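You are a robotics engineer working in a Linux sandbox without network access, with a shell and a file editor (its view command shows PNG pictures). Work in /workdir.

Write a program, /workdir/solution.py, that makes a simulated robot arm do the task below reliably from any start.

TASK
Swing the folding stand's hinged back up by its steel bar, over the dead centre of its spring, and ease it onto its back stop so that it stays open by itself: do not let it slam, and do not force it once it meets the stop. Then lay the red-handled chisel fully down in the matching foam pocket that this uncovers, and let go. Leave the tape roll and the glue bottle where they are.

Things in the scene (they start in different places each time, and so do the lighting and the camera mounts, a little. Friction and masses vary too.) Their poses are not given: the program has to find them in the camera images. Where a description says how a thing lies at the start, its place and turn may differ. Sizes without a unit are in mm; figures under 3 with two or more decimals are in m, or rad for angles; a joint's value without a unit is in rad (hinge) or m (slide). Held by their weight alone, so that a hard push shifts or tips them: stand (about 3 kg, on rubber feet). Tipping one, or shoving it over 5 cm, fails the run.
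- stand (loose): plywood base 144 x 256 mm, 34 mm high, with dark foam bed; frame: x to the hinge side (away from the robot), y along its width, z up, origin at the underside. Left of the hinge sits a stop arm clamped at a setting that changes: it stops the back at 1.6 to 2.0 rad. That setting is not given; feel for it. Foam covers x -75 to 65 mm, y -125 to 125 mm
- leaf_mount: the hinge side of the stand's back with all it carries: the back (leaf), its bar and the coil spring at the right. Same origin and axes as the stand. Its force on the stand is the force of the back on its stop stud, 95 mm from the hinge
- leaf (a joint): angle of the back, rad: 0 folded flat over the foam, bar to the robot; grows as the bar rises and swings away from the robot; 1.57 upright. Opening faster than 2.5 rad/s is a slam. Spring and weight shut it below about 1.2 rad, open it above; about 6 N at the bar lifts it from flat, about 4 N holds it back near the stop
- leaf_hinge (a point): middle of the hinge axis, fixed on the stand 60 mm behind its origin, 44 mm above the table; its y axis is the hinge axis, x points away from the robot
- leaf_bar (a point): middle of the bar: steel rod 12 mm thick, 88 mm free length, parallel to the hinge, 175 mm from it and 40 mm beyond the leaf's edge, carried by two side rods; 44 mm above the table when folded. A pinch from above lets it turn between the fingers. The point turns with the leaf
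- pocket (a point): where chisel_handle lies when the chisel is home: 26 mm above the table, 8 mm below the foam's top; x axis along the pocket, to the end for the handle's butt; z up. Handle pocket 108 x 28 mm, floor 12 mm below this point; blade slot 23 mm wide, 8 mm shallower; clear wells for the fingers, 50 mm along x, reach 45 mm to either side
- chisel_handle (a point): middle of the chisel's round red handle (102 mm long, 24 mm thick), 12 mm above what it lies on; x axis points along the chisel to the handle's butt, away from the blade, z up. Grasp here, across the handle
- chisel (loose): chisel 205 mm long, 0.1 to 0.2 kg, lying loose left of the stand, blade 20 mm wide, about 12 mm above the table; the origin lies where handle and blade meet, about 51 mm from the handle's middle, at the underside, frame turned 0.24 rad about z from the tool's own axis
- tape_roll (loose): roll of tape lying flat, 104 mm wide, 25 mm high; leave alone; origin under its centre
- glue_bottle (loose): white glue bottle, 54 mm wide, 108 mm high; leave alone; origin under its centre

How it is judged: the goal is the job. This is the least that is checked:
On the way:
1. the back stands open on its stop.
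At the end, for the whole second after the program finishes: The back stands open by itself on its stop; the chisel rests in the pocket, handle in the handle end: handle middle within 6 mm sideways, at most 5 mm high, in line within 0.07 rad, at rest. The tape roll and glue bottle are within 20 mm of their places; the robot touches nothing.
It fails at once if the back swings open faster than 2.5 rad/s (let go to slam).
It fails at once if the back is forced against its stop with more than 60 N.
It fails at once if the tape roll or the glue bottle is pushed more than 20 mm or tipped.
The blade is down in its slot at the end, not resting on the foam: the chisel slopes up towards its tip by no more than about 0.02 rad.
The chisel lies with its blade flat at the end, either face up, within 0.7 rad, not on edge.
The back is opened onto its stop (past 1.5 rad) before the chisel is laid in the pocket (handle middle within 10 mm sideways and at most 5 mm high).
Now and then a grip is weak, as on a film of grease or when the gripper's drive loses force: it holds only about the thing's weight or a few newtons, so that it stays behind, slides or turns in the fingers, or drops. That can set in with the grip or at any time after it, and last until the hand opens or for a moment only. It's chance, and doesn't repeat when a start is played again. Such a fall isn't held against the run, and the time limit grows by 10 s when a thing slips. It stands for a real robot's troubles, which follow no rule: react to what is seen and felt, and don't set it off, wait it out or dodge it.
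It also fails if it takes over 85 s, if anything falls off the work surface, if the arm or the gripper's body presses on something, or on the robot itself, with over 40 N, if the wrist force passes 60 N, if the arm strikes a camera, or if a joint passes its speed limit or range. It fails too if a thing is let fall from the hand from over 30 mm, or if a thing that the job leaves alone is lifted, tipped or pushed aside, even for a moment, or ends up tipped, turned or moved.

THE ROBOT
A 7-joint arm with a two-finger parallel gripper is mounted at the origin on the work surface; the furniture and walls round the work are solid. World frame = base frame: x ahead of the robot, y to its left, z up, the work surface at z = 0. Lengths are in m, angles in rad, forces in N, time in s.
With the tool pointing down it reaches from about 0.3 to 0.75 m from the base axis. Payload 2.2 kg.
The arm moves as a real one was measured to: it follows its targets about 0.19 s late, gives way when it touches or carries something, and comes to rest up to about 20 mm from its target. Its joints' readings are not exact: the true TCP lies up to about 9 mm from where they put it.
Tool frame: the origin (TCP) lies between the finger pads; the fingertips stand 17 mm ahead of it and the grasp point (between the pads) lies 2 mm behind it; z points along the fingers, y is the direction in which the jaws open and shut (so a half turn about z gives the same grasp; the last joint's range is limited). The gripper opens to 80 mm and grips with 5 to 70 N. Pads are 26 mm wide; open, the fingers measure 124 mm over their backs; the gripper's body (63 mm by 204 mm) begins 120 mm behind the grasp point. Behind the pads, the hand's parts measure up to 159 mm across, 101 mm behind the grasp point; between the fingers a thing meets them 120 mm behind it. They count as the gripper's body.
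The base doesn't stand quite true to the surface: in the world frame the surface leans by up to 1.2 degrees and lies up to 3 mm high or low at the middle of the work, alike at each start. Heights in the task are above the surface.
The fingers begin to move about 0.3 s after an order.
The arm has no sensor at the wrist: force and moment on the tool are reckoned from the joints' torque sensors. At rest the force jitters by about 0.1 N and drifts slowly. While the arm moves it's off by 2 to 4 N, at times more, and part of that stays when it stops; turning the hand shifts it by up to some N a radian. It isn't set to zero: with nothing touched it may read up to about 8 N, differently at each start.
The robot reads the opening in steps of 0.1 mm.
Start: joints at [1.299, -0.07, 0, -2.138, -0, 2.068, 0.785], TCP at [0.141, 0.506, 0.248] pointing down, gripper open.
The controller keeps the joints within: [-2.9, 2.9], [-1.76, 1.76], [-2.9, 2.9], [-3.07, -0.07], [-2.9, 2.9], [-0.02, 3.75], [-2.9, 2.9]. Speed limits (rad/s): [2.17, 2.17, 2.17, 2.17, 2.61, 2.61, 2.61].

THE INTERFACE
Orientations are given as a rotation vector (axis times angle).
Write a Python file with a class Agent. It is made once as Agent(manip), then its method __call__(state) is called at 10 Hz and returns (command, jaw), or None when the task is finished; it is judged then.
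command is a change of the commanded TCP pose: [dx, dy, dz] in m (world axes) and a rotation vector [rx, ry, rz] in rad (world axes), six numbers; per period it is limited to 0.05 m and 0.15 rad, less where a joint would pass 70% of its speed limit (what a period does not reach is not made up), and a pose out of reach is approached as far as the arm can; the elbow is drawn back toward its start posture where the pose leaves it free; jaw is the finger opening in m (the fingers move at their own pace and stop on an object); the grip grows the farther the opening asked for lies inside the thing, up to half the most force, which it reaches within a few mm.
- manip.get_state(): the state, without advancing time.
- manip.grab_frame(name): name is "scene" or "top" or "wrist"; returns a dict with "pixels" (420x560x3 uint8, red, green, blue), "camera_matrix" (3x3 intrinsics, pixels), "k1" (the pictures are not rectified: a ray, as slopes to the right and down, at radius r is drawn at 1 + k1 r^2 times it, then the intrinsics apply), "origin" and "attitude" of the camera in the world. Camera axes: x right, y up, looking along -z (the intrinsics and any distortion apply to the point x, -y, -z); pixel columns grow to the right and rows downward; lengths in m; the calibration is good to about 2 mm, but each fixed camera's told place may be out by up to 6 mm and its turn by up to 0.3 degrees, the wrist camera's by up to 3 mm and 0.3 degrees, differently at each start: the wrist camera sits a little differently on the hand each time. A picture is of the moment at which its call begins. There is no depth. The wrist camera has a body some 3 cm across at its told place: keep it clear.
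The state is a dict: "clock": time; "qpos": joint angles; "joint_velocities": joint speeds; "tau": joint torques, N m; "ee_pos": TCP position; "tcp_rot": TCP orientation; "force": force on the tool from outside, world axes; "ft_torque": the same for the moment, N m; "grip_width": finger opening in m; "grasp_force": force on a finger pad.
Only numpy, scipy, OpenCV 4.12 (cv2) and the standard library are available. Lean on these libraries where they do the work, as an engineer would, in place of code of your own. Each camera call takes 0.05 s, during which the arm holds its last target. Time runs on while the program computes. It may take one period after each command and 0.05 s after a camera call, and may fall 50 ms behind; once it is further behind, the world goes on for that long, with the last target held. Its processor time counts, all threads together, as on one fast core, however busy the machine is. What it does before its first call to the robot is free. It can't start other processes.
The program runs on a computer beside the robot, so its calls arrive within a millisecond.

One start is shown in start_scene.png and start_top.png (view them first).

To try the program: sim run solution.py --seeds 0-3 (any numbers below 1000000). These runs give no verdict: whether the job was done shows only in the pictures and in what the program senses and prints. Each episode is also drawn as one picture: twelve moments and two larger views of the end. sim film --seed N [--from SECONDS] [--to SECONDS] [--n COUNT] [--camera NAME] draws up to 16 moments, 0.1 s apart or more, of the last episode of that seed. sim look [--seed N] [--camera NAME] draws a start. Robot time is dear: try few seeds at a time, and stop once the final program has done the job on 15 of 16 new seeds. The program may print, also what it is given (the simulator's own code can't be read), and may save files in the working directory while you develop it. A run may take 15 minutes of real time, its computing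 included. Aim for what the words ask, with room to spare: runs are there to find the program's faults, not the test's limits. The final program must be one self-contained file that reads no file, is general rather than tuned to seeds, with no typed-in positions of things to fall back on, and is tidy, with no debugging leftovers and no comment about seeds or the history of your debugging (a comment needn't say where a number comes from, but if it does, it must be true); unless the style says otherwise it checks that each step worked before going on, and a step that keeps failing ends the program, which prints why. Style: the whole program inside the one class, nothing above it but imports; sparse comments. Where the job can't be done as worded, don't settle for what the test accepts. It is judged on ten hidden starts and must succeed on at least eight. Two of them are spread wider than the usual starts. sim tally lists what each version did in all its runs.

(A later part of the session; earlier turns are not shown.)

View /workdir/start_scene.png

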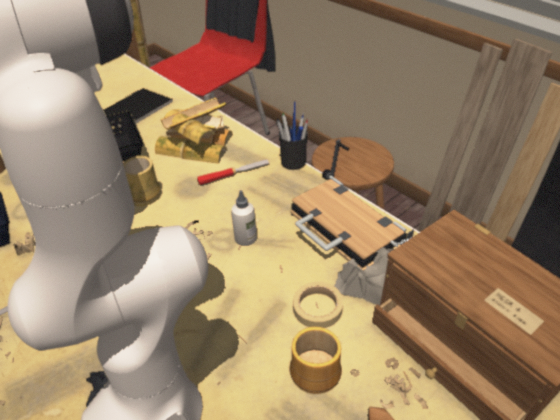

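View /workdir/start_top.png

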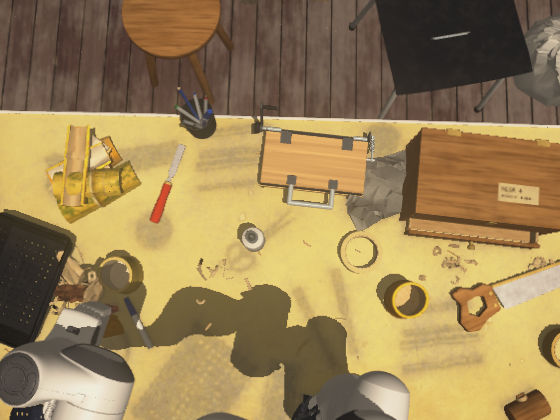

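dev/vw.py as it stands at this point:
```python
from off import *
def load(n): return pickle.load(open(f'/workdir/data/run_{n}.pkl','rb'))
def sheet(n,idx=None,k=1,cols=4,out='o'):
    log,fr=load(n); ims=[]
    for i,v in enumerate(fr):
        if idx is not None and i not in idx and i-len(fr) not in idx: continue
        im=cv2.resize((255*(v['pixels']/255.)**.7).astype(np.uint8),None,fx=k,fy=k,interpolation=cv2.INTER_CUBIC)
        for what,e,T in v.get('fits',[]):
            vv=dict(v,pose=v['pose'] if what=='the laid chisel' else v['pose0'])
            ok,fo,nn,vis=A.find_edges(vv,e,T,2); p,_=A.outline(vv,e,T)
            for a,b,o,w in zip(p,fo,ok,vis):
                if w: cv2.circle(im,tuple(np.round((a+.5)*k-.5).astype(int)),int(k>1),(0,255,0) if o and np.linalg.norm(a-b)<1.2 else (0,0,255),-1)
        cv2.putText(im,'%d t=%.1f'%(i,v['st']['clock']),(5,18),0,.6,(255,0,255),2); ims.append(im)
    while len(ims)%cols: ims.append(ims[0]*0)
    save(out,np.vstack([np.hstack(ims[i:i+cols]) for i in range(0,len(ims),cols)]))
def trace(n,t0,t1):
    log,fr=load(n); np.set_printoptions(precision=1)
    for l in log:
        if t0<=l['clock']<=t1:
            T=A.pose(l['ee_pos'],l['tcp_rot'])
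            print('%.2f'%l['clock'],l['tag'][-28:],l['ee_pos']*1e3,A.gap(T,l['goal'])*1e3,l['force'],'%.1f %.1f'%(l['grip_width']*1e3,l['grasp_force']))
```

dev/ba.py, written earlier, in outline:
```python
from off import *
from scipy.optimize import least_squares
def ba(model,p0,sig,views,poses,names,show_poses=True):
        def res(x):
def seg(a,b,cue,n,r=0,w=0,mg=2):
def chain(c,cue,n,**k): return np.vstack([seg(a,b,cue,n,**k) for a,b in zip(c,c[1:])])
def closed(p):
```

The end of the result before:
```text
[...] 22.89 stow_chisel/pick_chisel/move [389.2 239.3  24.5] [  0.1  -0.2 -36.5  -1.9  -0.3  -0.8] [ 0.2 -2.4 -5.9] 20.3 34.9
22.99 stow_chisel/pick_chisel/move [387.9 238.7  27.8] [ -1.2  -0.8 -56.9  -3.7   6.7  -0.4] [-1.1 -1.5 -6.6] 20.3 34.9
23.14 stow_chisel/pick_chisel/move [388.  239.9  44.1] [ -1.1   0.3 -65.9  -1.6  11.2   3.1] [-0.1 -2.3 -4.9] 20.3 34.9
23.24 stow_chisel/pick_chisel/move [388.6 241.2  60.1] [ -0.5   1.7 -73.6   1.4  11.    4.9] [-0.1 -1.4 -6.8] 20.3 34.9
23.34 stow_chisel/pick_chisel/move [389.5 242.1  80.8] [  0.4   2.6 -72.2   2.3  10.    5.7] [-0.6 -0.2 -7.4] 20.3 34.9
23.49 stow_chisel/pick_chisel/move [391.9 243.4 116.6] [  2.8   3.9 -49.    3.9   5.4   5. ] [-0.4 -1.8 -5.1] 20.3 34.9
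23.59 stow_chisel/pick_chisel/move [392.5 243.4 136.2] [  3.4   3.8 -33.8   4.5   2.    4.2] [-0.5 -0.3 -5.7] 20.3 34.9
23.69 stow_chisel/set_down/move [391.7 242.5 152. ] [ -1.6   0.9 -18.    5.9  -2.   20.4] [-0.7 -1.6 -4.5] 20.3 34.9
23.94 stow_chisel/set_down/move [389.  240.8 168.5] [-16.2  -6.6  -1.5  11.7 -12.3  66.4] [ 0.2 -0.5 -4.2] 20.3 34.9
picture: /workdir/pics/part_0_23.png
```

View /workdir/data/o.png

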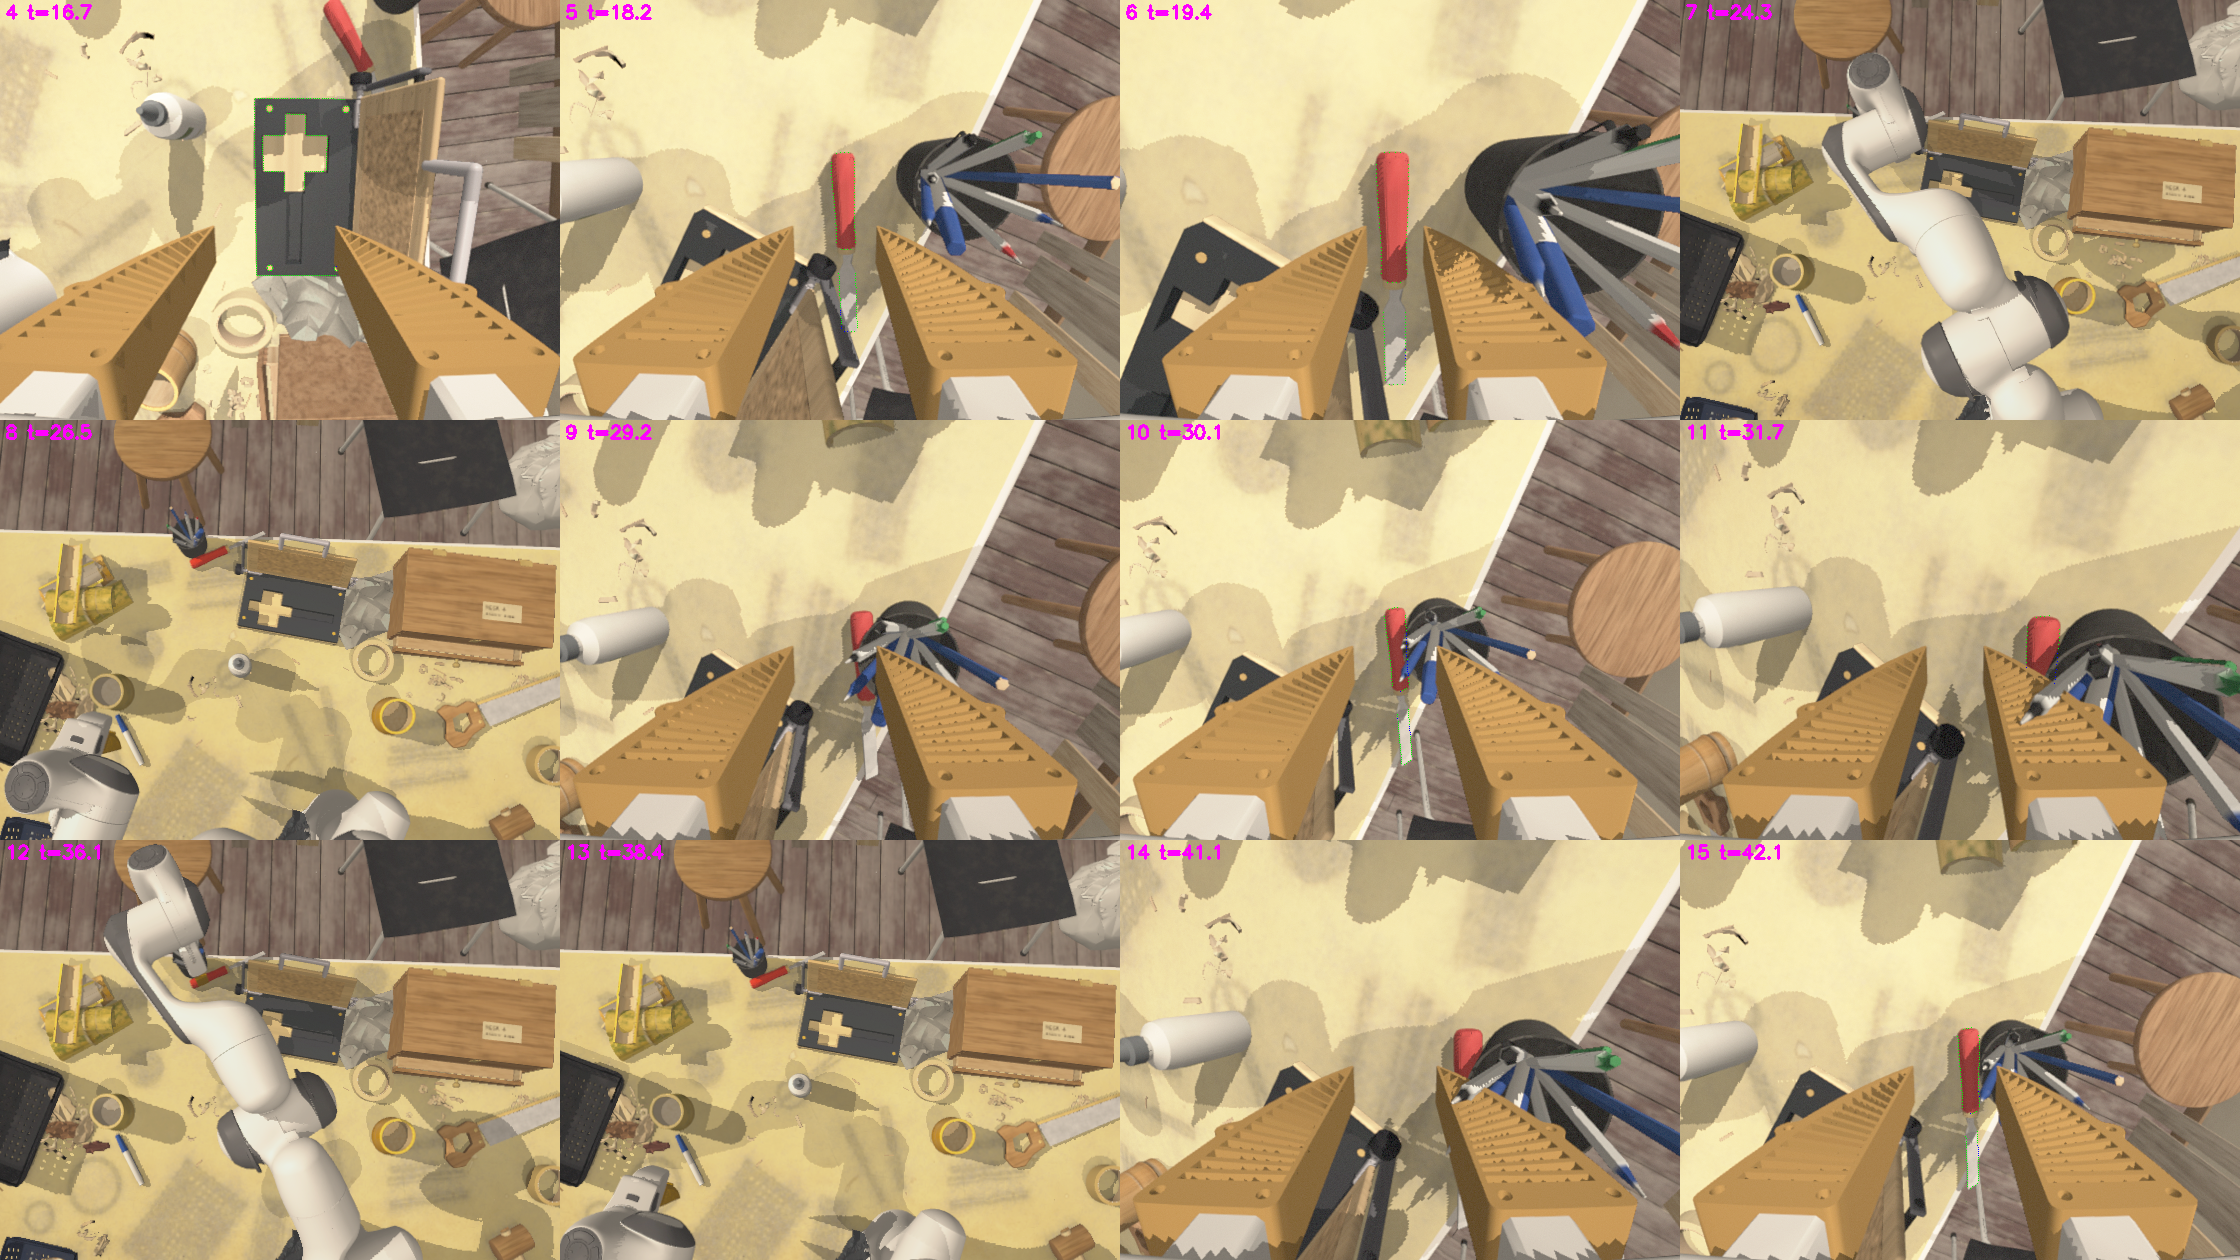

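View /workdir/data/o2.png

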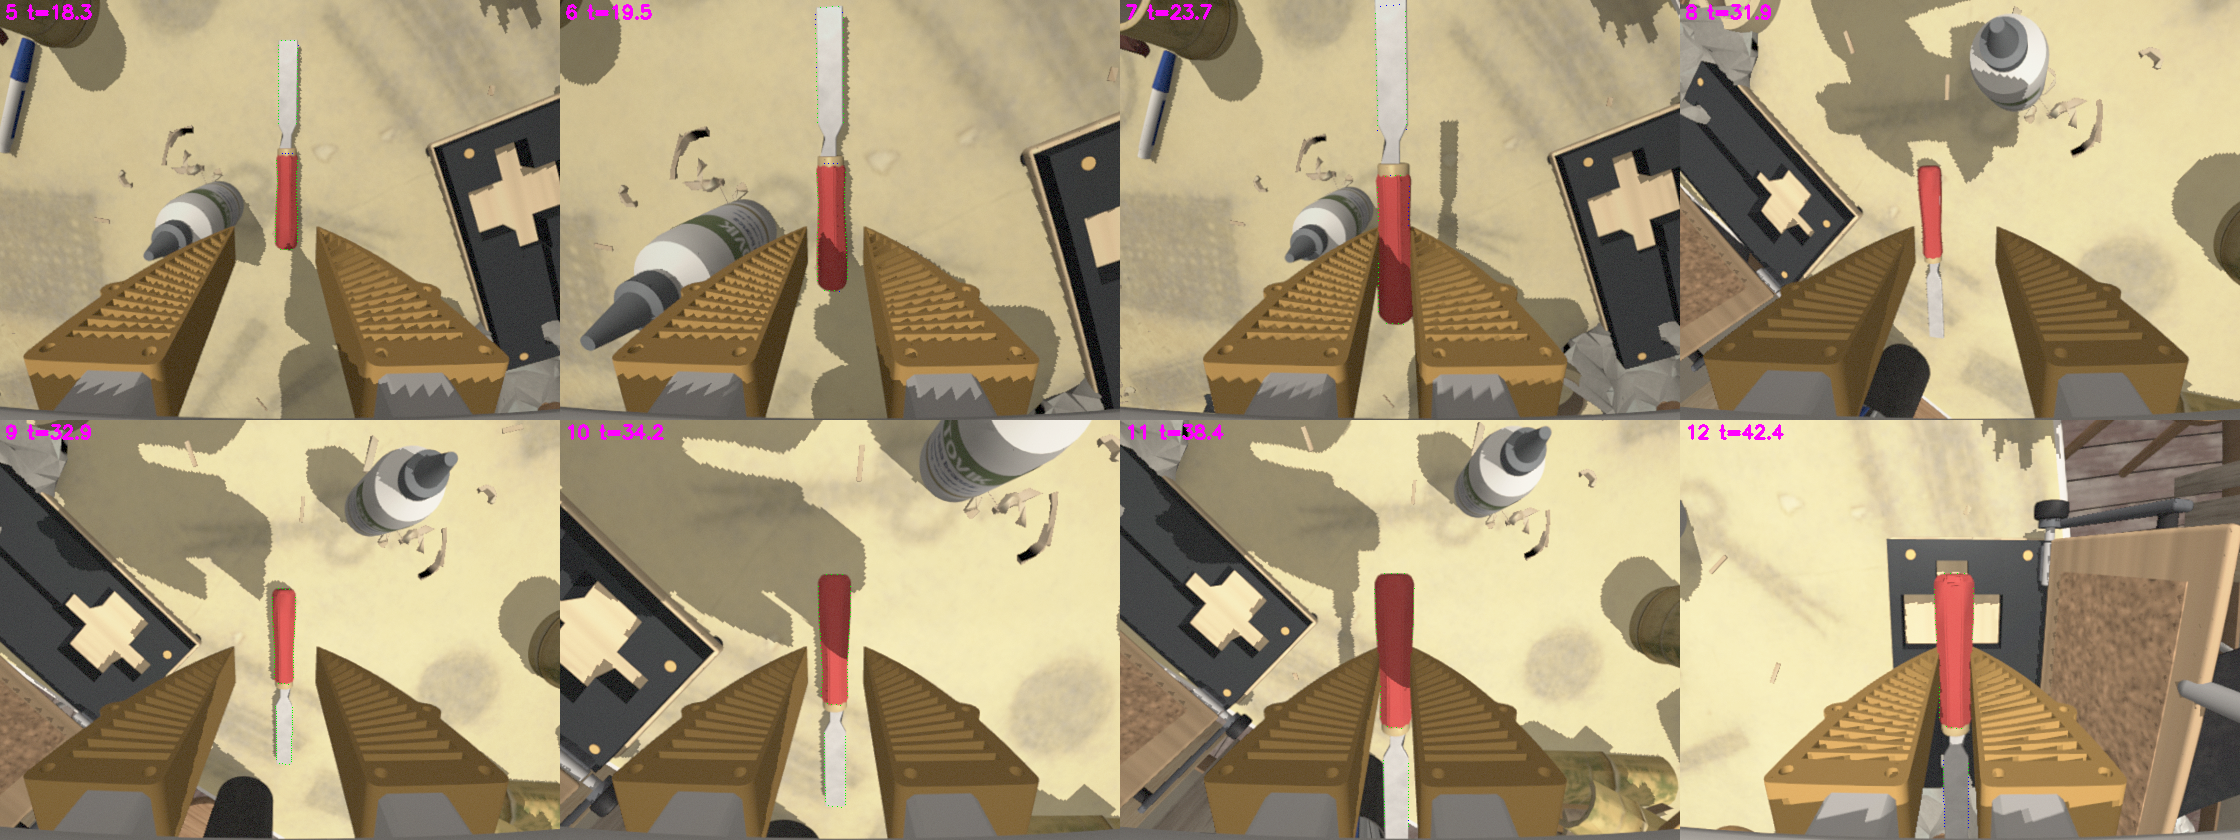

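```bash
cd /workdir/dev; export OMP_NUM_THREADS=1 OPENBLAS_NUM_THREADS=1; cat > ba2.py <<'E'
from vw import *
from ba import seg,least_squares
import sys
names='r0 r1 r2 r3 r4 r5 r6 bx bz fx fz w0 w1 z0 z1 y0 y1 tx sx nx nw'.split()
p0=np.array([10.4,10.1,9.8,10.6,11.2,11.7,11.9,46,6,-49.5,8.5,8,8,0,0,0,0,-153,-76,-69,5.5])
def model(p):
    r=p[:7];bx,bz,fx,fz,w0,w1,z0,z1,y0,y1,tx,sx,nx,nw=p[7:]
    xs=[-46,-35,-20,0,12,25,42];P=[]
    for i in range(6):
        n=int((xs[i+1]-xs[i])/3)
        for rev in(0,1):
            a,b=(i+1,i) if rev else (i,i+1)
            e=seg((xs[a],0,0),(xs[b],0,0),2,n); L=abs(xs[b]-xs[a]); e[:,6]=(r[a]+(r[b]-r[a])*np.linspace(2,L-2,n)/L)/1e3; P.append(e)
    P+=[seg((bx,-4,bz),(bx,4,bz),2,5,5,2*bz,.5),seg((fx,4,fz),(fx,-4,fz),2,5,1,0,.5),
        seg((-151,y1-w1,z1),(-79,y0-w0,z0),3,24,1),seg((-79,y0+w0,z0),(-151,y1+w1,z1),3,24,1),seg((tx,7,z1),(tx,-7,z1),3,5,.5,0,1),
        seg((sx,y0-w0,z0),(nx,-nw,z0),3,3,1,0,1.5),seg((nx,nw,z0),(sx,y0+w0,z0),3,3,1,0,1.5)]
    return np.vstack(P)
G=[]
for n in sys.argv[1:]:
    log,fr=load(n); last=None
    for i,v in enumerate(fr):
        for what,e,T in v.get('fits',[]):
            if what=='the laid chisel': G.append((n,i,[fr[i-1],v],T,'in'))
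            elif what=='the chisel' and abs(A.roll(T))<.3: G.append((n,i,[v],T,'tb')); last=T
            elif what=='held' and fr[i-1].get('fits',[[0]])[0][0]=='the chisel' and abs((np.linalg.inv(v.get('tool',A.pose(v['st']['ee_pos'],v['st']['tcp_rot'])))@T)[2,0])<.04: G.append((n,i,[v],T,'hd'))
N=len(p0);x=np.r_[p0,np.zeros(6*len(G))]
P=lambda x,i:G[i][3]@A.pose(x[N+6*i:N+6*i+3]*1e-3,x[N+6*i+3:N+6*i+6]*1e-2)
from scipy.sparse import lil_matrix
for reach in(4,3,2):
    e=model(x[:N]);mt=[[A.find_edges(v,e,P(x,i),reach) for v in g[2]] for i,g in enumerate(G)]
    def res(x):
        e=model(x[:N]);R=[]
        for i,g in enumerate(G):
            R+=[((A.outline(v,e[m[0]],P(x,i))[0]-m[1][m[0]])*m[2][m[0]]).sum(1) for v,m in zip(g[2],mt[i])]
            R.append(x[N+6*i:N+6*i+6]*([.02,.02,.05,.02,.05,.02] if g[4]=='in' else [.02,.02,.1,.1,.5,.02]))
        return np.concatenate(R+[(x[:N]-p0)*.1,[(x[7]+5+x[9]-1)*3]])
    r=least_squares(res,x,loss='cauchy',f_scale=.5,max_nfev=12);x=r.x
print(dict(zip(names,np.round(x[:N],2).tolist())),np.median(abs(r.fun)))
for i,g in enumerate(G): print(g[0],g[1],g[4],x[N+6*i:N+6*i+6]*[1,1,1,10,10,10])
ims=[]
for i in [j for j,g in enumerate(G) if g[0]==sys.argv[2]][:6]:
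    ims.append(draw(G[i][2][-1],model(x[:N]),P(x,i),4)[:,900:1300])
save('o',np.hstack(ims))
E
python3 ba2.py 2336_1 9083_0; python3 -c "
from vw import *
log,fr=load('1153_0');l2,f2=load('9083_0');_,f3=pickle.load(open('../data/p2.pkl','rb'))
ims=[]
for v in [fr[0],fr[5],fr[6],f2[-1]]:
  ims.append(np.vstack([grid((255*(ortho(v,(.65,.37),0,z,.1,.1,.0004)/255.)**.6).astype(np.uint8),.1,.1,.0004) for z in(0.004,0.1)]))
save('o2',np.hstack(ims))
"
```

View /workdir/data/o.png

View /workdir/data/o2.png

```text
{'r0': 10.76, 'r1': 10.07, 'r2': 9.94, 'r3': 11.1, 'r4': 11.73, 'r5': 12.05, 'r6': 11.97, 'bx': 44.56, 'bz': 3.12, 'fx': -48.92, 'fz': 7.76, 'w0': 7.83, 'w1': 7.86, 'z0': 1.16, 'z1': 0.65, 'y0': 0.12, 'y1': 0.16, 'tx': -156.11, 'sx': -79.64, 'nx': -70.42, 'nw': 3.19} 0.13632346483710406
2336_1 5 tb [ 0.77  0.06 -2.57 -8.14  6.06 -0.1 ]
2336_1 6 tb [ 1.22  0.06 -2.31  4.97  5.27  0.55]
2336_1 7 hd [  2.15  -0.17   1.95 -24.78   3.7    1.27]
2336_1 15 in [   1.14   -0.19   -0.91 -134.27   -5.57    1.8 ]
9083_0 5 tb [  1.02  -0.16  -1.45 121.35 -18.26   2.51]
9083_0 6 tb [  0.53  -0.32  -1.83  89.33 -22.99   3.57]
9083_0 9 tb [  1.72   0.03  -0.2  156.97  -3.03   1.26]
9083_0 10 tb [  1.25   0.28  -1.37 178.81  -3.13   1.29]
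9083_0 11 hd [  1.28   0.51  -2.59 234.11  25.62   4.18]
9083_0 19 in [  0.31  -0.05   0.13 -65.4   -5.03   0.45]
```

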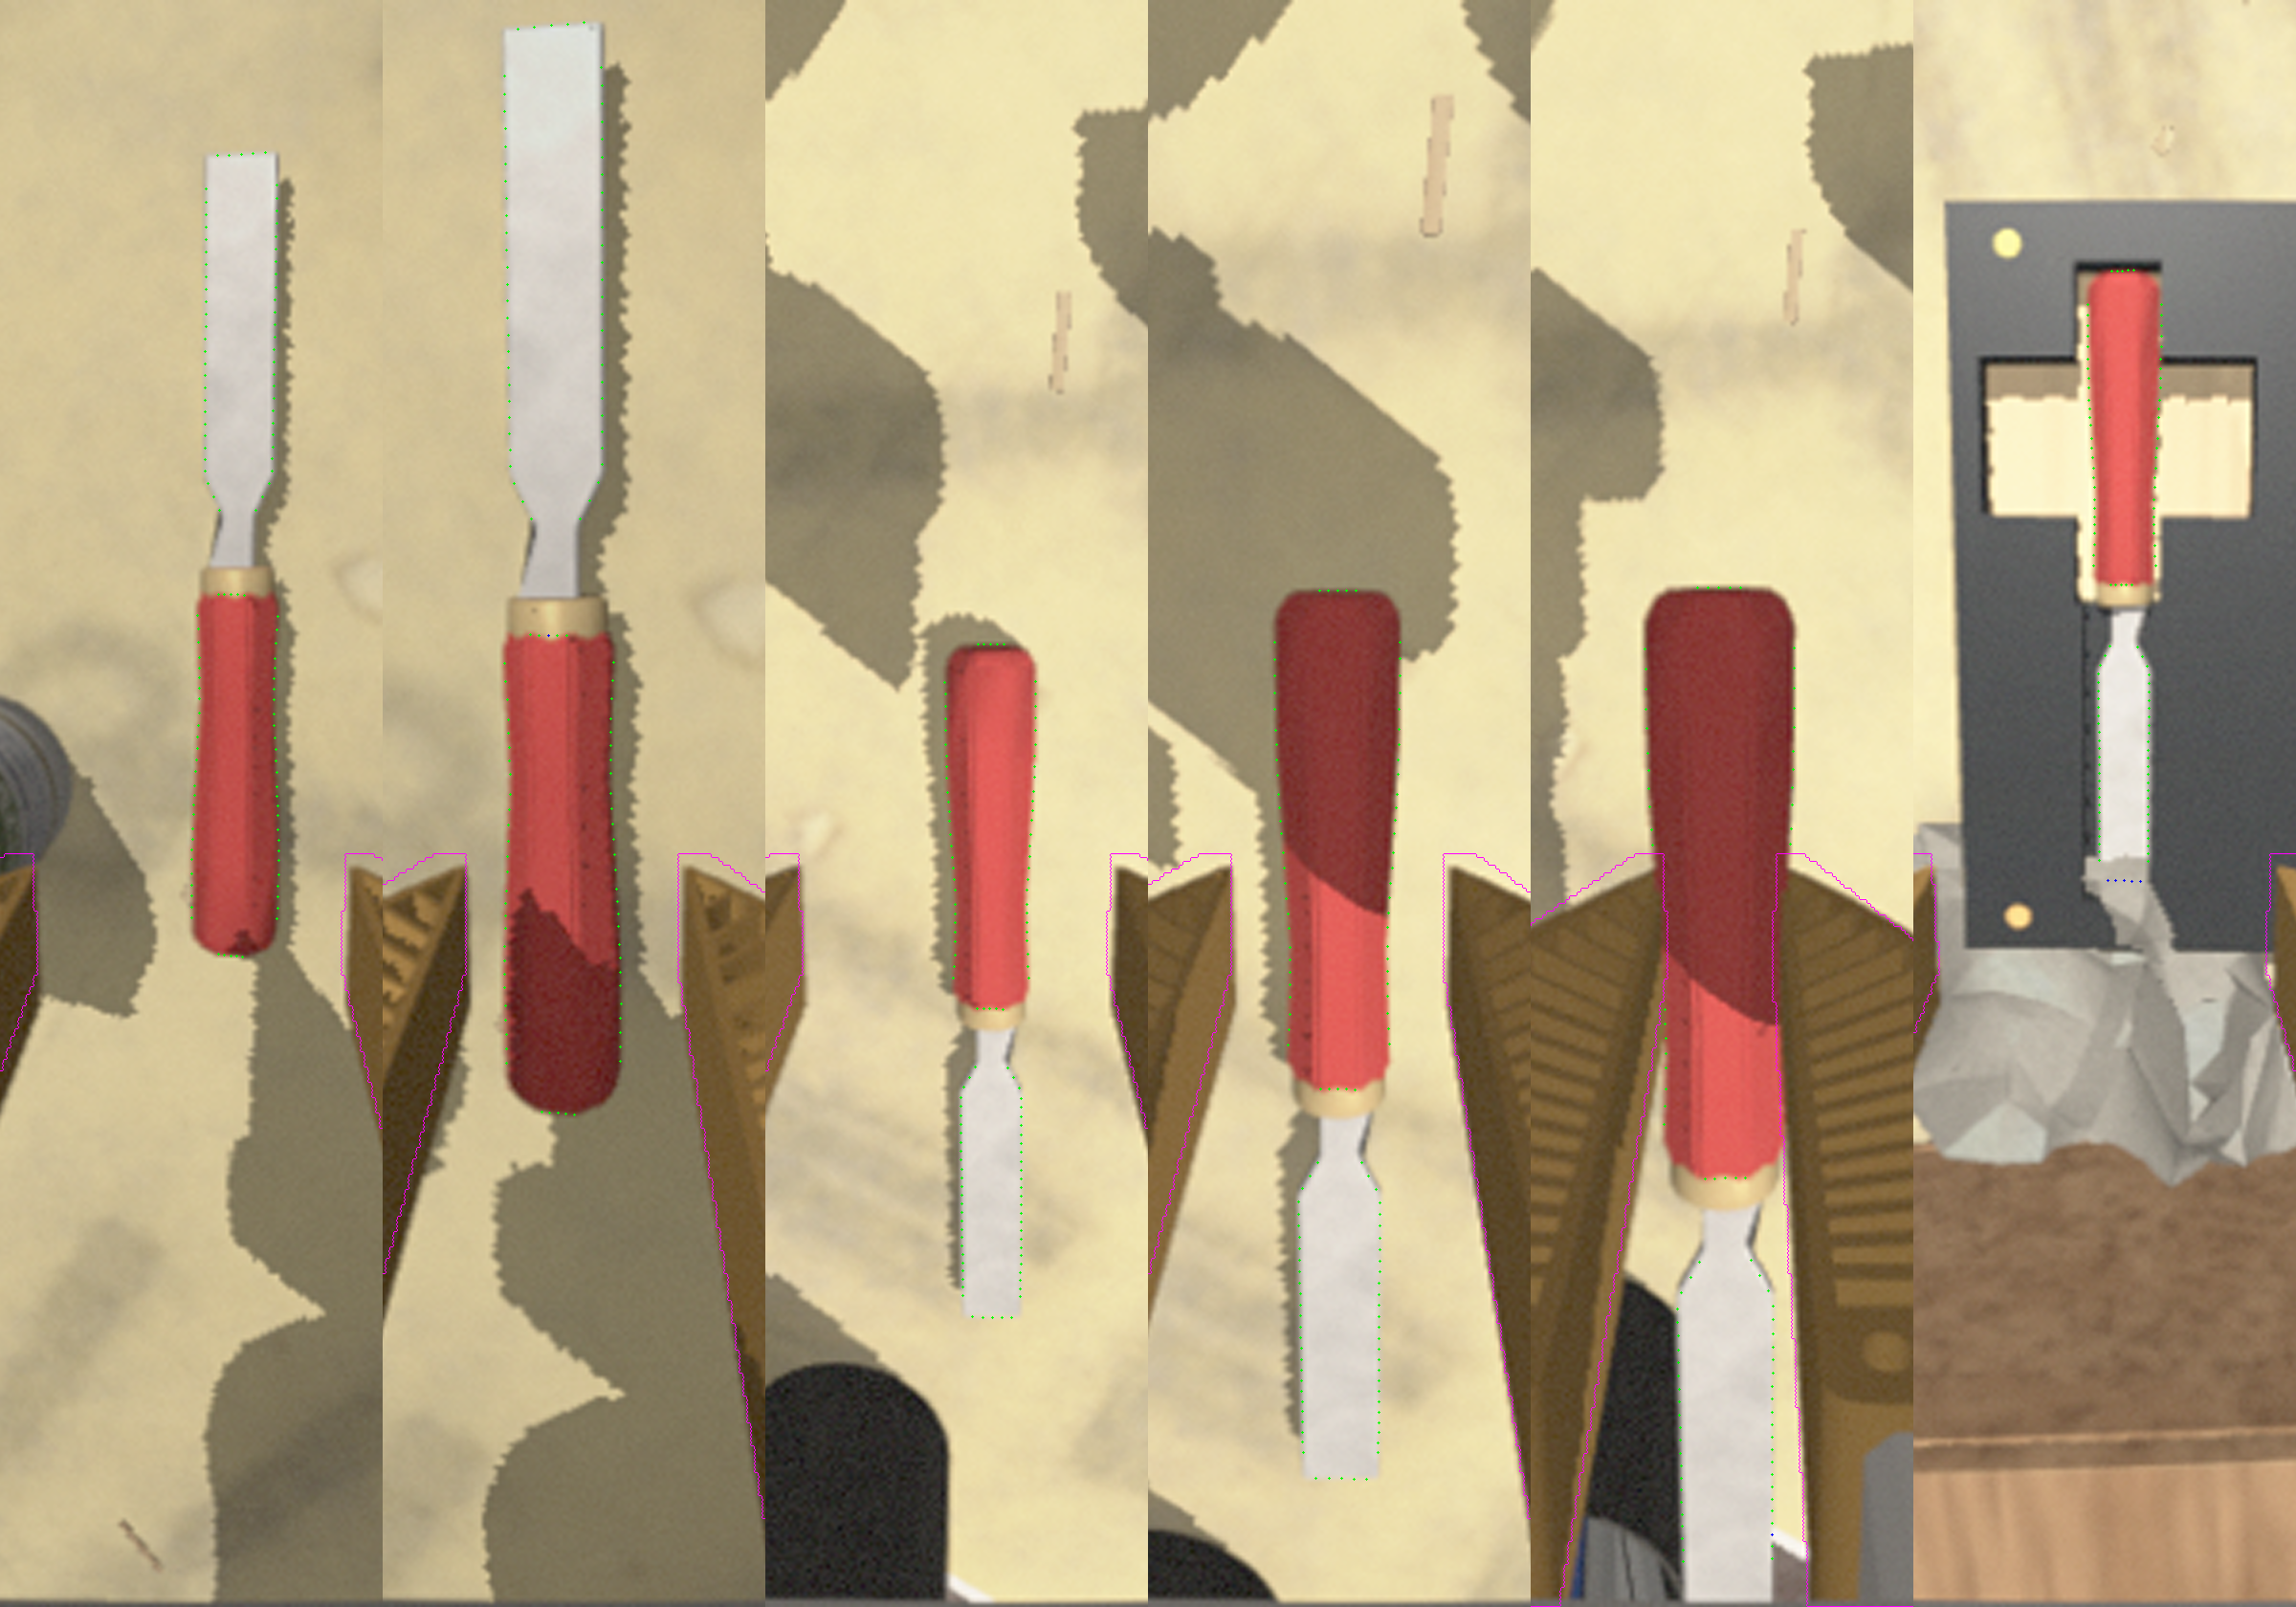

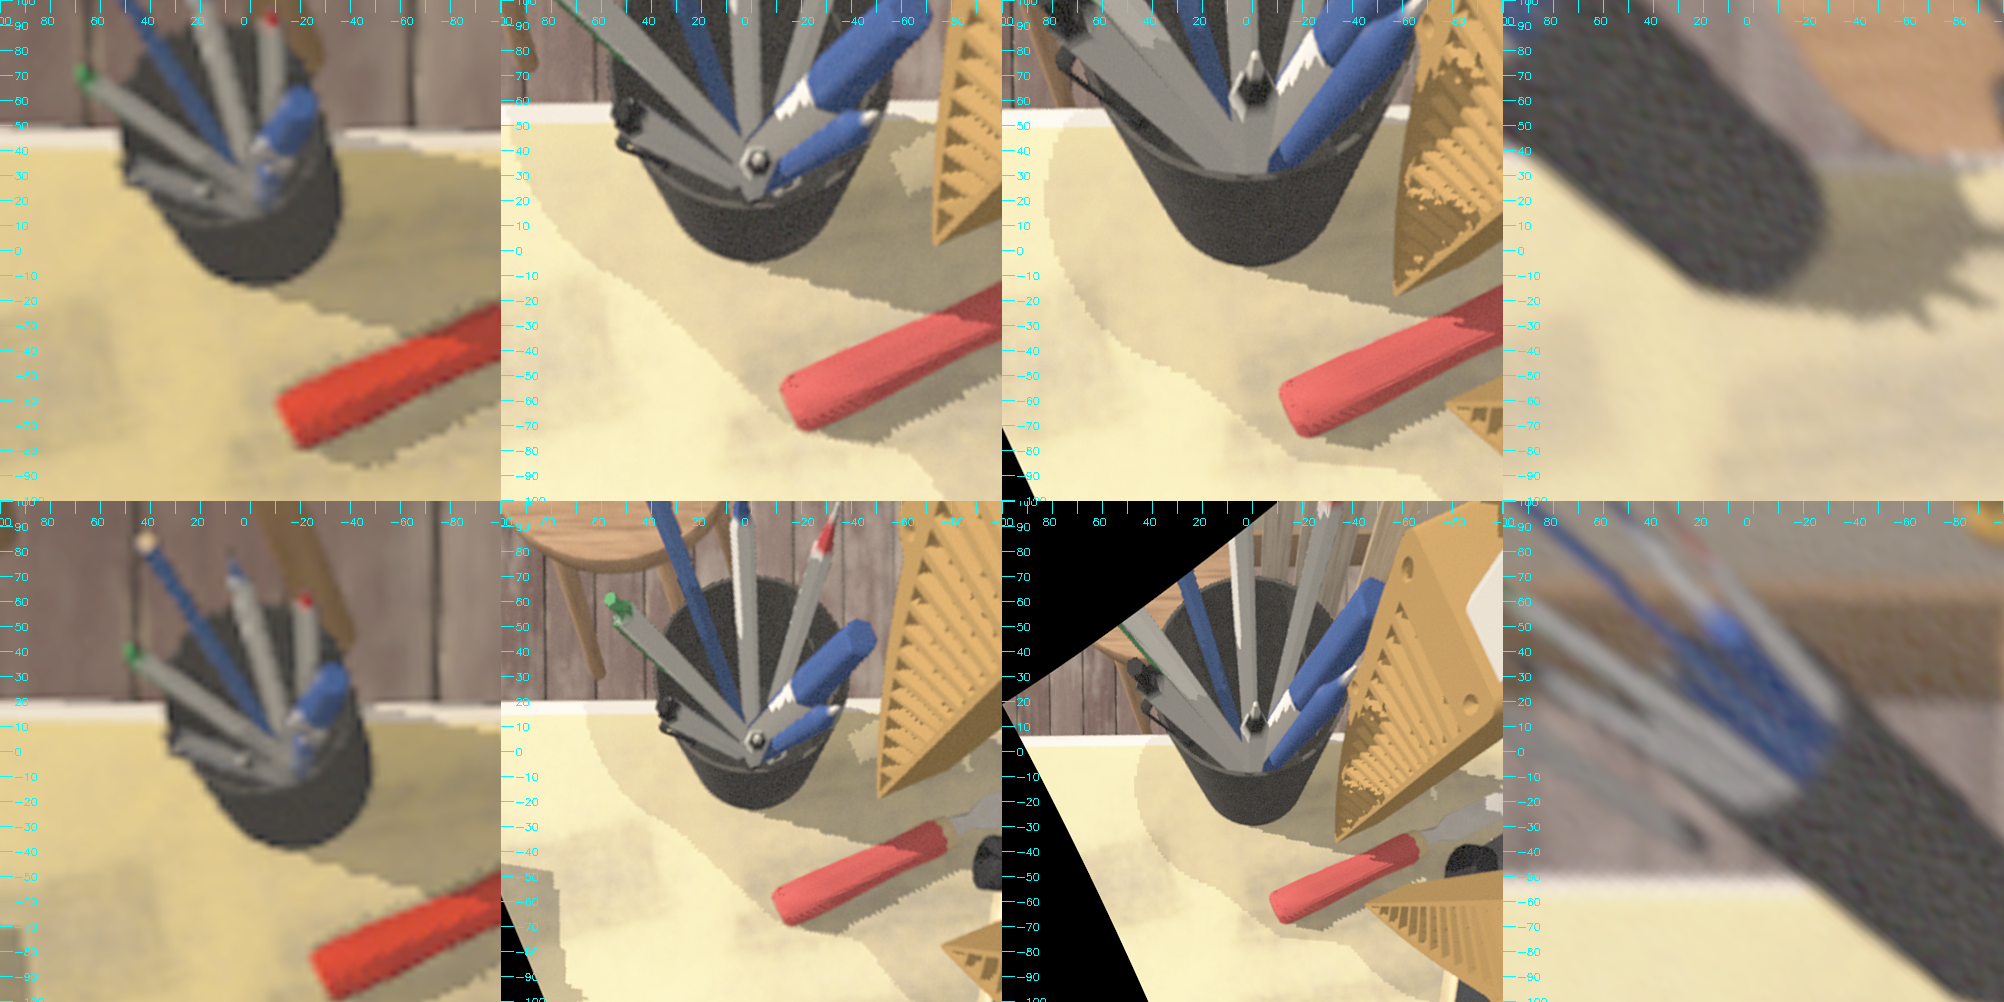

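```bash
cd /workdir/dev; python3 -c "
from vw import *
log,fr=load('1153_0'); np.set_printoptions(precision=1)
for l in log[::2]:
    T=A.pose(l['ee_pos'],l['tcp_rot'])
    if 19<l['clock']<37 and np.hypot(T[0,3]-.682,T[1,3]-.368)<.13:
        out=[]
        for r,h in((.039,.1),(.039,.13),(.039,.16),(.05,.1),(.05,.16)):
            P=np.array([(.682+r*np.cos(a),.368+r*np.sin(a),z+.005) for a in np.arange(0,6.28,.1) for z in np.arange(h,0,-.01)])
            out.append(A.clearance(T,l['grip_width'],P)*1e3)
        print('%.1f'%l['clock'],l['tag'][-14:],l['ee_pos']*1e3,'lean %.2f'%np.arccos(-T[2,2]),l['force']-[-5.3,3.9,-.8],'%.0f %.1f'%(l['grip_width']*1e3,l['grasp_force']),np.array(out))
"
```

```text
19.2 ck_chisel/move [608.4 304.5  59.5] lean 0.02 [ 1.1 -1.3 -0. ] 38 0.0 [10.3  4.  -3.3 -0.1 -6.9]
19.4 hisel/approach [610.9 305.6  61.5] lean 0.01 [ 0.7  0.4 -0.7] 38 0.0 [ 7.9  1.8 -2.8 -0.8 -9.1]
19.6 hisel/approach [612.4 306.6  63.2] lean 0.01 [ 0.2 -0.6 -0. ] 38 0.0 [ 6.3  0.4 -3.2  1.  -9.1]
19.8 hisel/approach [610.9 306.2  61.2] lean 0.01 [0.1 0.4 0.4] 38 0.0 [ 7.6  1.5 -3.2 -1.  -8.9]
20.0 hisel/approach [608.7 305.1  56.9] lean 0.01 [0.2 0.7 0.9] 38 0.0 [ 9.7  3.8 -5.2 -0.4 -5.6]
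20.2 hisel/approach [608.1 305.1  51.7] lean 0.01 [-0.7  0.7 -1.4] 38 0.0 [10.1 -0.4 -4.8  0.1 -9.2]
20.4 hisel/approach [608.  304.8  45.7] lean 0.01 [-0.5  0.3  2. ] 38 0.0 [ 5.6 -0.3 -4.7  0.2 -6.9]
20.6 hisel/approach [607.9 305.5  40.2] lean 0.01 [-1.4  0.6  1.8] 38 0.0 [ 4.3 -1.  -4.9 -2.2 -7.8]
20.8 hisel/approach [608.  306.1  37.9] lean 0.01 [-3.3 -0.7  4.6] 38 1.5 [ 4.  -1.2 -6.  -4.5 -6.1]
21.0 ck_chisel/move [608.2 305.8  36.8] lean 0.01 [-2.5 -1.   6.8] 38 2.4 [ 4.1 -0.8 -7.1 -4.5 -7.1]
21.2 ck_chisel/move [608.1 305.5  38.5] lean 0.01 [-1.1  0.2  2.6] 38 0.7 [ 4.2 -0.8 -5.5 -4.  -6. ]
21.4 k_chisel/close [608.4 306.1  39.2] lean 0.01 [-0.4 -0.4  2.6] 38 0.7 [ 3.7 -1.2 -5.6 -3.3 -6.7]
21.6 k_chisel/close [608.4 306.   39.1] lean 0.01 [ 0.  -0.3  2.4] 38 0.6 [ 3.7 -1.2 -5.6 -3.3 -6.7]
21.8 k_chisel/close [608.3 306.1  39.1] lean 0.01 [1.6 0.2 1.3] 32 0.0 [ 6.3  0.5 -5.  -3.4 -6.6]
22.0 k_chisel/close [608.  307.1  39.2] lean 0.01 [0.4 0.5 6. ] 12 11.2 [15.5  7.5 -4.8  4.7 -5.8]
22.2 k_chisel/close [611.2 308.5  44.9] lean 0.00 [-1.7 -0.1  0.9] 0 0.0 [18.8 12.6  1.8  8.3 -2.9]
22.4 sel/close/hold [610.7 308.3  43.8] lean 0.00 [-1.6  1.3 -0.3] 0 0.0 [19.  12.9  0.6  8.3 -2.6]
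22.6 n/release/hold [610.7 308.4  43.7] lean 0.00 [-1.4  1.3 -0. ] 0 0.0 [19.  12.9  0.5  8.4 -2.6]
22.8 n/release/hold [610.7 308.3  43.7] lean 0.00 [-1.5  1.1 -0.1] 0 0.0 [19.  12.9  0.5  8.3 -2.6]
23.0 n/release/hold [610.7 308.3  43.7] lean 0.00 [-1.4  1.5 -0.3] 16 0.0 [11.3  5.2 -0.   1.7 -8.4]
23.2 n/release/move [610.6 308.4  43.7] lean 0.00 [-1.4  1.3 -0.4] 33 0.0 [ 3.5 -2.2 -5.8 -1.  -8.4]
23.4 n/release/move [609.2 308.3  45.3] lean 0.01 [ 0.   1.8 -1.5] 34 0.0 [ 4.6 -1.9 -6.1 -1.4 -7.1]
23.6 isel/rise/move [609.1 307.2  64.2] lean 0.01 [0.8 1.1 0.6] 34 0.0 [10.2  4.1 -1.6  1.8 -8.3]
23.8 isel/rise/move [610.3 307.4  86.8] lean 0.01 [ 1.  -0.4  0.4] 34 0.0 [15.8  9.   3.5  6.3 -5. ]
24.0 isel/rise/move [609.8 307.1 103.5] lean 0.01 [-0.2  0.4 -1.4] 40 0.0 [18.7 12.4  1.4  7.9 -3.4]
24.2 isel/rise/move [611.4 307.6 134.6] lean 0.01 [1.2 0.5 0.2] 54 0.0 [20.3 10.3  4.2 13.3 -4.8]
24.5 el/travel/move [610.6 307.3 169.1] lean 0.01 [ 0.1 -1.1  0.4] 55 0.0 [49.9 23.8 12.7 47.4  5.7]
24.7 el/travel/move [605.5 309.2 170.7] lean 0.01 [ 1.6 -0.   1.8] 55 0.0 [52.3 27.  16.  49.3  8.6]
24.9 el/travel/move [587.  320.4 166.3] lean 0.01 [ 1.8 -1.2  0.6] 55 0.0 [54.  34.3 25.4 48.4 14.6]
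28.6 el/travel/move [565.2 354.7 129.5] lean 0.31 [-0.1  0.7 -1.7] 55 0.0 [39.2 23.9  7.6 29.4 -0.5]
28.8 el/travel/move [577.2 350.3  99.8] lean 0.36 [-1.1 -0.9 -5.2] 55 0.0 [12.1 -3.3 -7.4  1.8 -9.9]
29.0 el/travel/move [611.2 359.2 120.9] lean 0.29 [ 1.   0.5 -1.5] 55 0.0 [-1.7 -9.5 -9.8 -8.5 -8.5]
29.2 el/travel/move [634.5 360.8 155. ] lean 0.22 [ 0.7 -0.4  1.2] 55 0.0 [27.5 -0.5 -9.3 31.  -7. ]
29.4 el/travel/move [636.5 359.3 152.8] lean 0.21 [-0.4  0.4  0.6] 55 0.0 [26.4 -2.  -9.6 29.5 -8.7]
29.6 el/travel/move [645.7 363.3 143.2] lean 0.18 [ 1.1 -0.4 -2.2] 55 0.0 [19.9 -8.6 -8.6 22.3 -6.7]
29.8 el/travel/move [663.9 372.8 163.8] lean 0.07 [ 1.1  0.5 -2.6] 55 0.0 [40.7 12.  -7.1 43.3 -4.6]
30.0 el/travel/move [661.1 372.4 199.6] lean 0.05 [2.  0.8 5.6] 55 0.0 [76.5 46.5 16.5 76.2 16.3]
30.4 ck_chisel/move [611.2 344.9 139. ] lean 0.08 [-1.2  0.2 -0.2] 55 0.0 [14.  -0.6 -5.9 14.7 -5.1]
30.6 ck_chisel/move [611.  344.1 141.1] lean 0.08 [0.1 0.8 0.9] 55 0.0 [16.2  0.1 -6.3 16.8 -7.2]
30.8 ck_chisel/move [603.3 340.5 137.9] lean 0.15 [-1.8  0.6  1.8] 40 0.0 [21.8  9.4 -1.  13.8 -8.8]
31.0 ck_chisel/move [600.4 338.  115.6] lean 0.26 [1.1 1.4 1. ] 38 0.0 [15.4  1.8 -7.5  6.2 -5.9]
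31.2 ck_chisel/move [581.1 325.4  67.5] lean 0.41 [-10.6  -5.2  42.4] 38 28.3 [  0.1  -7.4 -11.7  -5.1  -9.9]
31.4 ck_chisel/move [588.  328.9  79.6] lean 0.42 [-10.   -4.6   1.1] 38 4.7 [  1.5  -6.9 -11.6  -2.1  -9.6]
31.6 ck_chisel/move [595.1 332.6  86.6] lean 0.40 [-8.2 -4.7  2.4] 38 4.3 [ 3.8 -6.5 -9.5 -6.3 -9.6]
31.9 hisel/approach [595.5 332.5  86.4] lean 0.39 [-10.3  -5.4   3.6] 38 5.7 [ 3.6 -6.5 -9.5 -6.6 -9.6]
32.1 hisel/approach [595.5 332.6  86. ] lean 0.39 [-11.4  -6.4   6.3] 38 7.1 [ 3.4 -6.2 -9.2 -6.7 -9.9]
32.3 hisel/approach [595.6 332.6  85.5] lean 0.39 [-12.8  -4.9   8.3] 38 7.8 [  3.4  -6.   -8.9  -6.8 -10. ]
32.5 hisel/approach [595.7 332.5  84.9] lean 0.38 [-12.6  -5.   11.6] 38 8.6 [ 3.3 -5.7 -8.5 -6.9 -9.7]
32.7 hisel/approach [595.8 332.4  84.2] lean 0.37 [-13.3  -5.1  14.1] 38 9.2 [ 3.1 -5.5 -8.1 -6.9 -9.6]
32.9 ck_chisel/move [595.8 332.2  84. ] lean 0.37 [-12.6  -4.6  13.6] 38 8.7 [ 3.  -5.4 -7.9 -6.7 -9.7]
33.1 ck_chisel/move [596.1 332.2  84.8] lean 0.37 [-12.   -4.6   7.5] 38 7.0 [ 3.5 -6.  -8.7 -6.8 -9.9]
33.3 k_chisel/close [596.1 332.1  85. ] lean 0.37 [-12.2  -4.7   7.9] 38 7.4 [  3.4  -6.1  -8.8  -6.9 -10. ]
33.5 k_chisel/close [596.2 332.1  85. ] lean 0.37 [-12.7  -4.8   8. ] 38 7.7 [  3.3  -6.1  -8.8  -6.9 -10. ]
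33.7 k_chisel/close [598.3 333.1  84. ] lean 0.37 [-7.5 -1.7  2.1] 32 3.6 [ 4.  -6.2 -8.8 -6.1 -9.9]
33.9 k_chisel/close [606.  337.   79.3] lean 0.34 [-2.3  0.9  1.1] 12 1.4 [ 4.  -5.5 -7.8 -5.3 -9.7]
34.1 k_chisel/close [611.  337.8  75.4] lean 0.33 [-2.2 -0.5  3.2] 0 1.5 [ 2.4 -6.2 -6.2 -4.6 -9.4]
34.3 sel/close/hold [611.  337.8  75.4] lean 0.33 [-2.6 -0.6  2.6] 0 1.5 [ 2.5 -6.1 -6.1 -4.6 -9.4]
34.5 n/release/hold [611.  337.8  75.4] lean 0.33 [-2.7 -0.6  2.5] 0 1.5 [ 2.5 -6.1 -6.1 -4.6 -9.4]
34.7 n/release/hold [611.  337.8  75.4] lean 0.33 [-3.  -0.5  2.6] 0 1.5 [ 2.5 -6.1 -6.1 -4.6 -9.4]
34.9 n/release/hold [605.1 334.9  78.1] lean 0.35 [-12.4  -5.7  10.8] 16 8.2 [ 2.  -6.2 -6.2 -6.1 -9.8]
35.1 n/release/move [597.9 331.1  82.5] lean 0.37 [-13.4  -5.7   7. ] 33 7.6 [ 2.1 -5.7 -7.  -6.2 -9.6]
35.3 n/release/move [600.  331.4  86.8] lean 0.38 [-10.3  -5.1   1.9] 34 4.1 [ 3.  -8.7 -9.9 -7.2 -7.5]
35.5 isel/rise/move [609.9 335.6  98.2] lean 0.35 [-3.6 -0.8 -1.9] 34 0.9 [ 2.  -5.7 -6.5 -6.6 -9.8]
35.7 isel/rise/move [620.6 340.4 111.4] lean 0.31 [-1.3 -0.4 -2.1] 34 0.0 [-0.  -8.3 -8.3 -4.2 -6.7]
35.9 isel/rise/move [622.3 340.2 123.3] lean 0.30 [-0.8 -0.5 -2.1] 40 0.0 [ 2.5 -6.8 -6.8 -4.5 -8. ]
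36.1 el/travel/move [620.5 338.7 147.8] lean 0.30 [ 0.1 -0.7 -1. ] 54 0.0 [ 16.1  -4.1  -7.6  18.  -10. ]
36.3 el/travel/move [618.9 337.8 169.6] lean 0.29 [-1.2 -0.1  1. ] 55 0.0 [38.1  8.1 -2.2 38.7 -8.8]
36.5 el/travel/move [618.6 341.3 167.4] lean 0.28 [ 0.5 -0.7 -1.1] 55 0.0 [36.2  6.2 -4.  37.  -9.8]
36.7 el/travel/move [616.9 364.5 192.1] lean 0.20 [ 1.2  0.3 -2.3] 55 0.0 [63.3 33.3  3.3 63.3  4. ]
36.9 el/travel/move [604.9 404.5 258.9] lean 0.06 [ 2.3 -2.3  0.5] 55 0.0 [135.4 105.6  76.  134.7  74.7]
```

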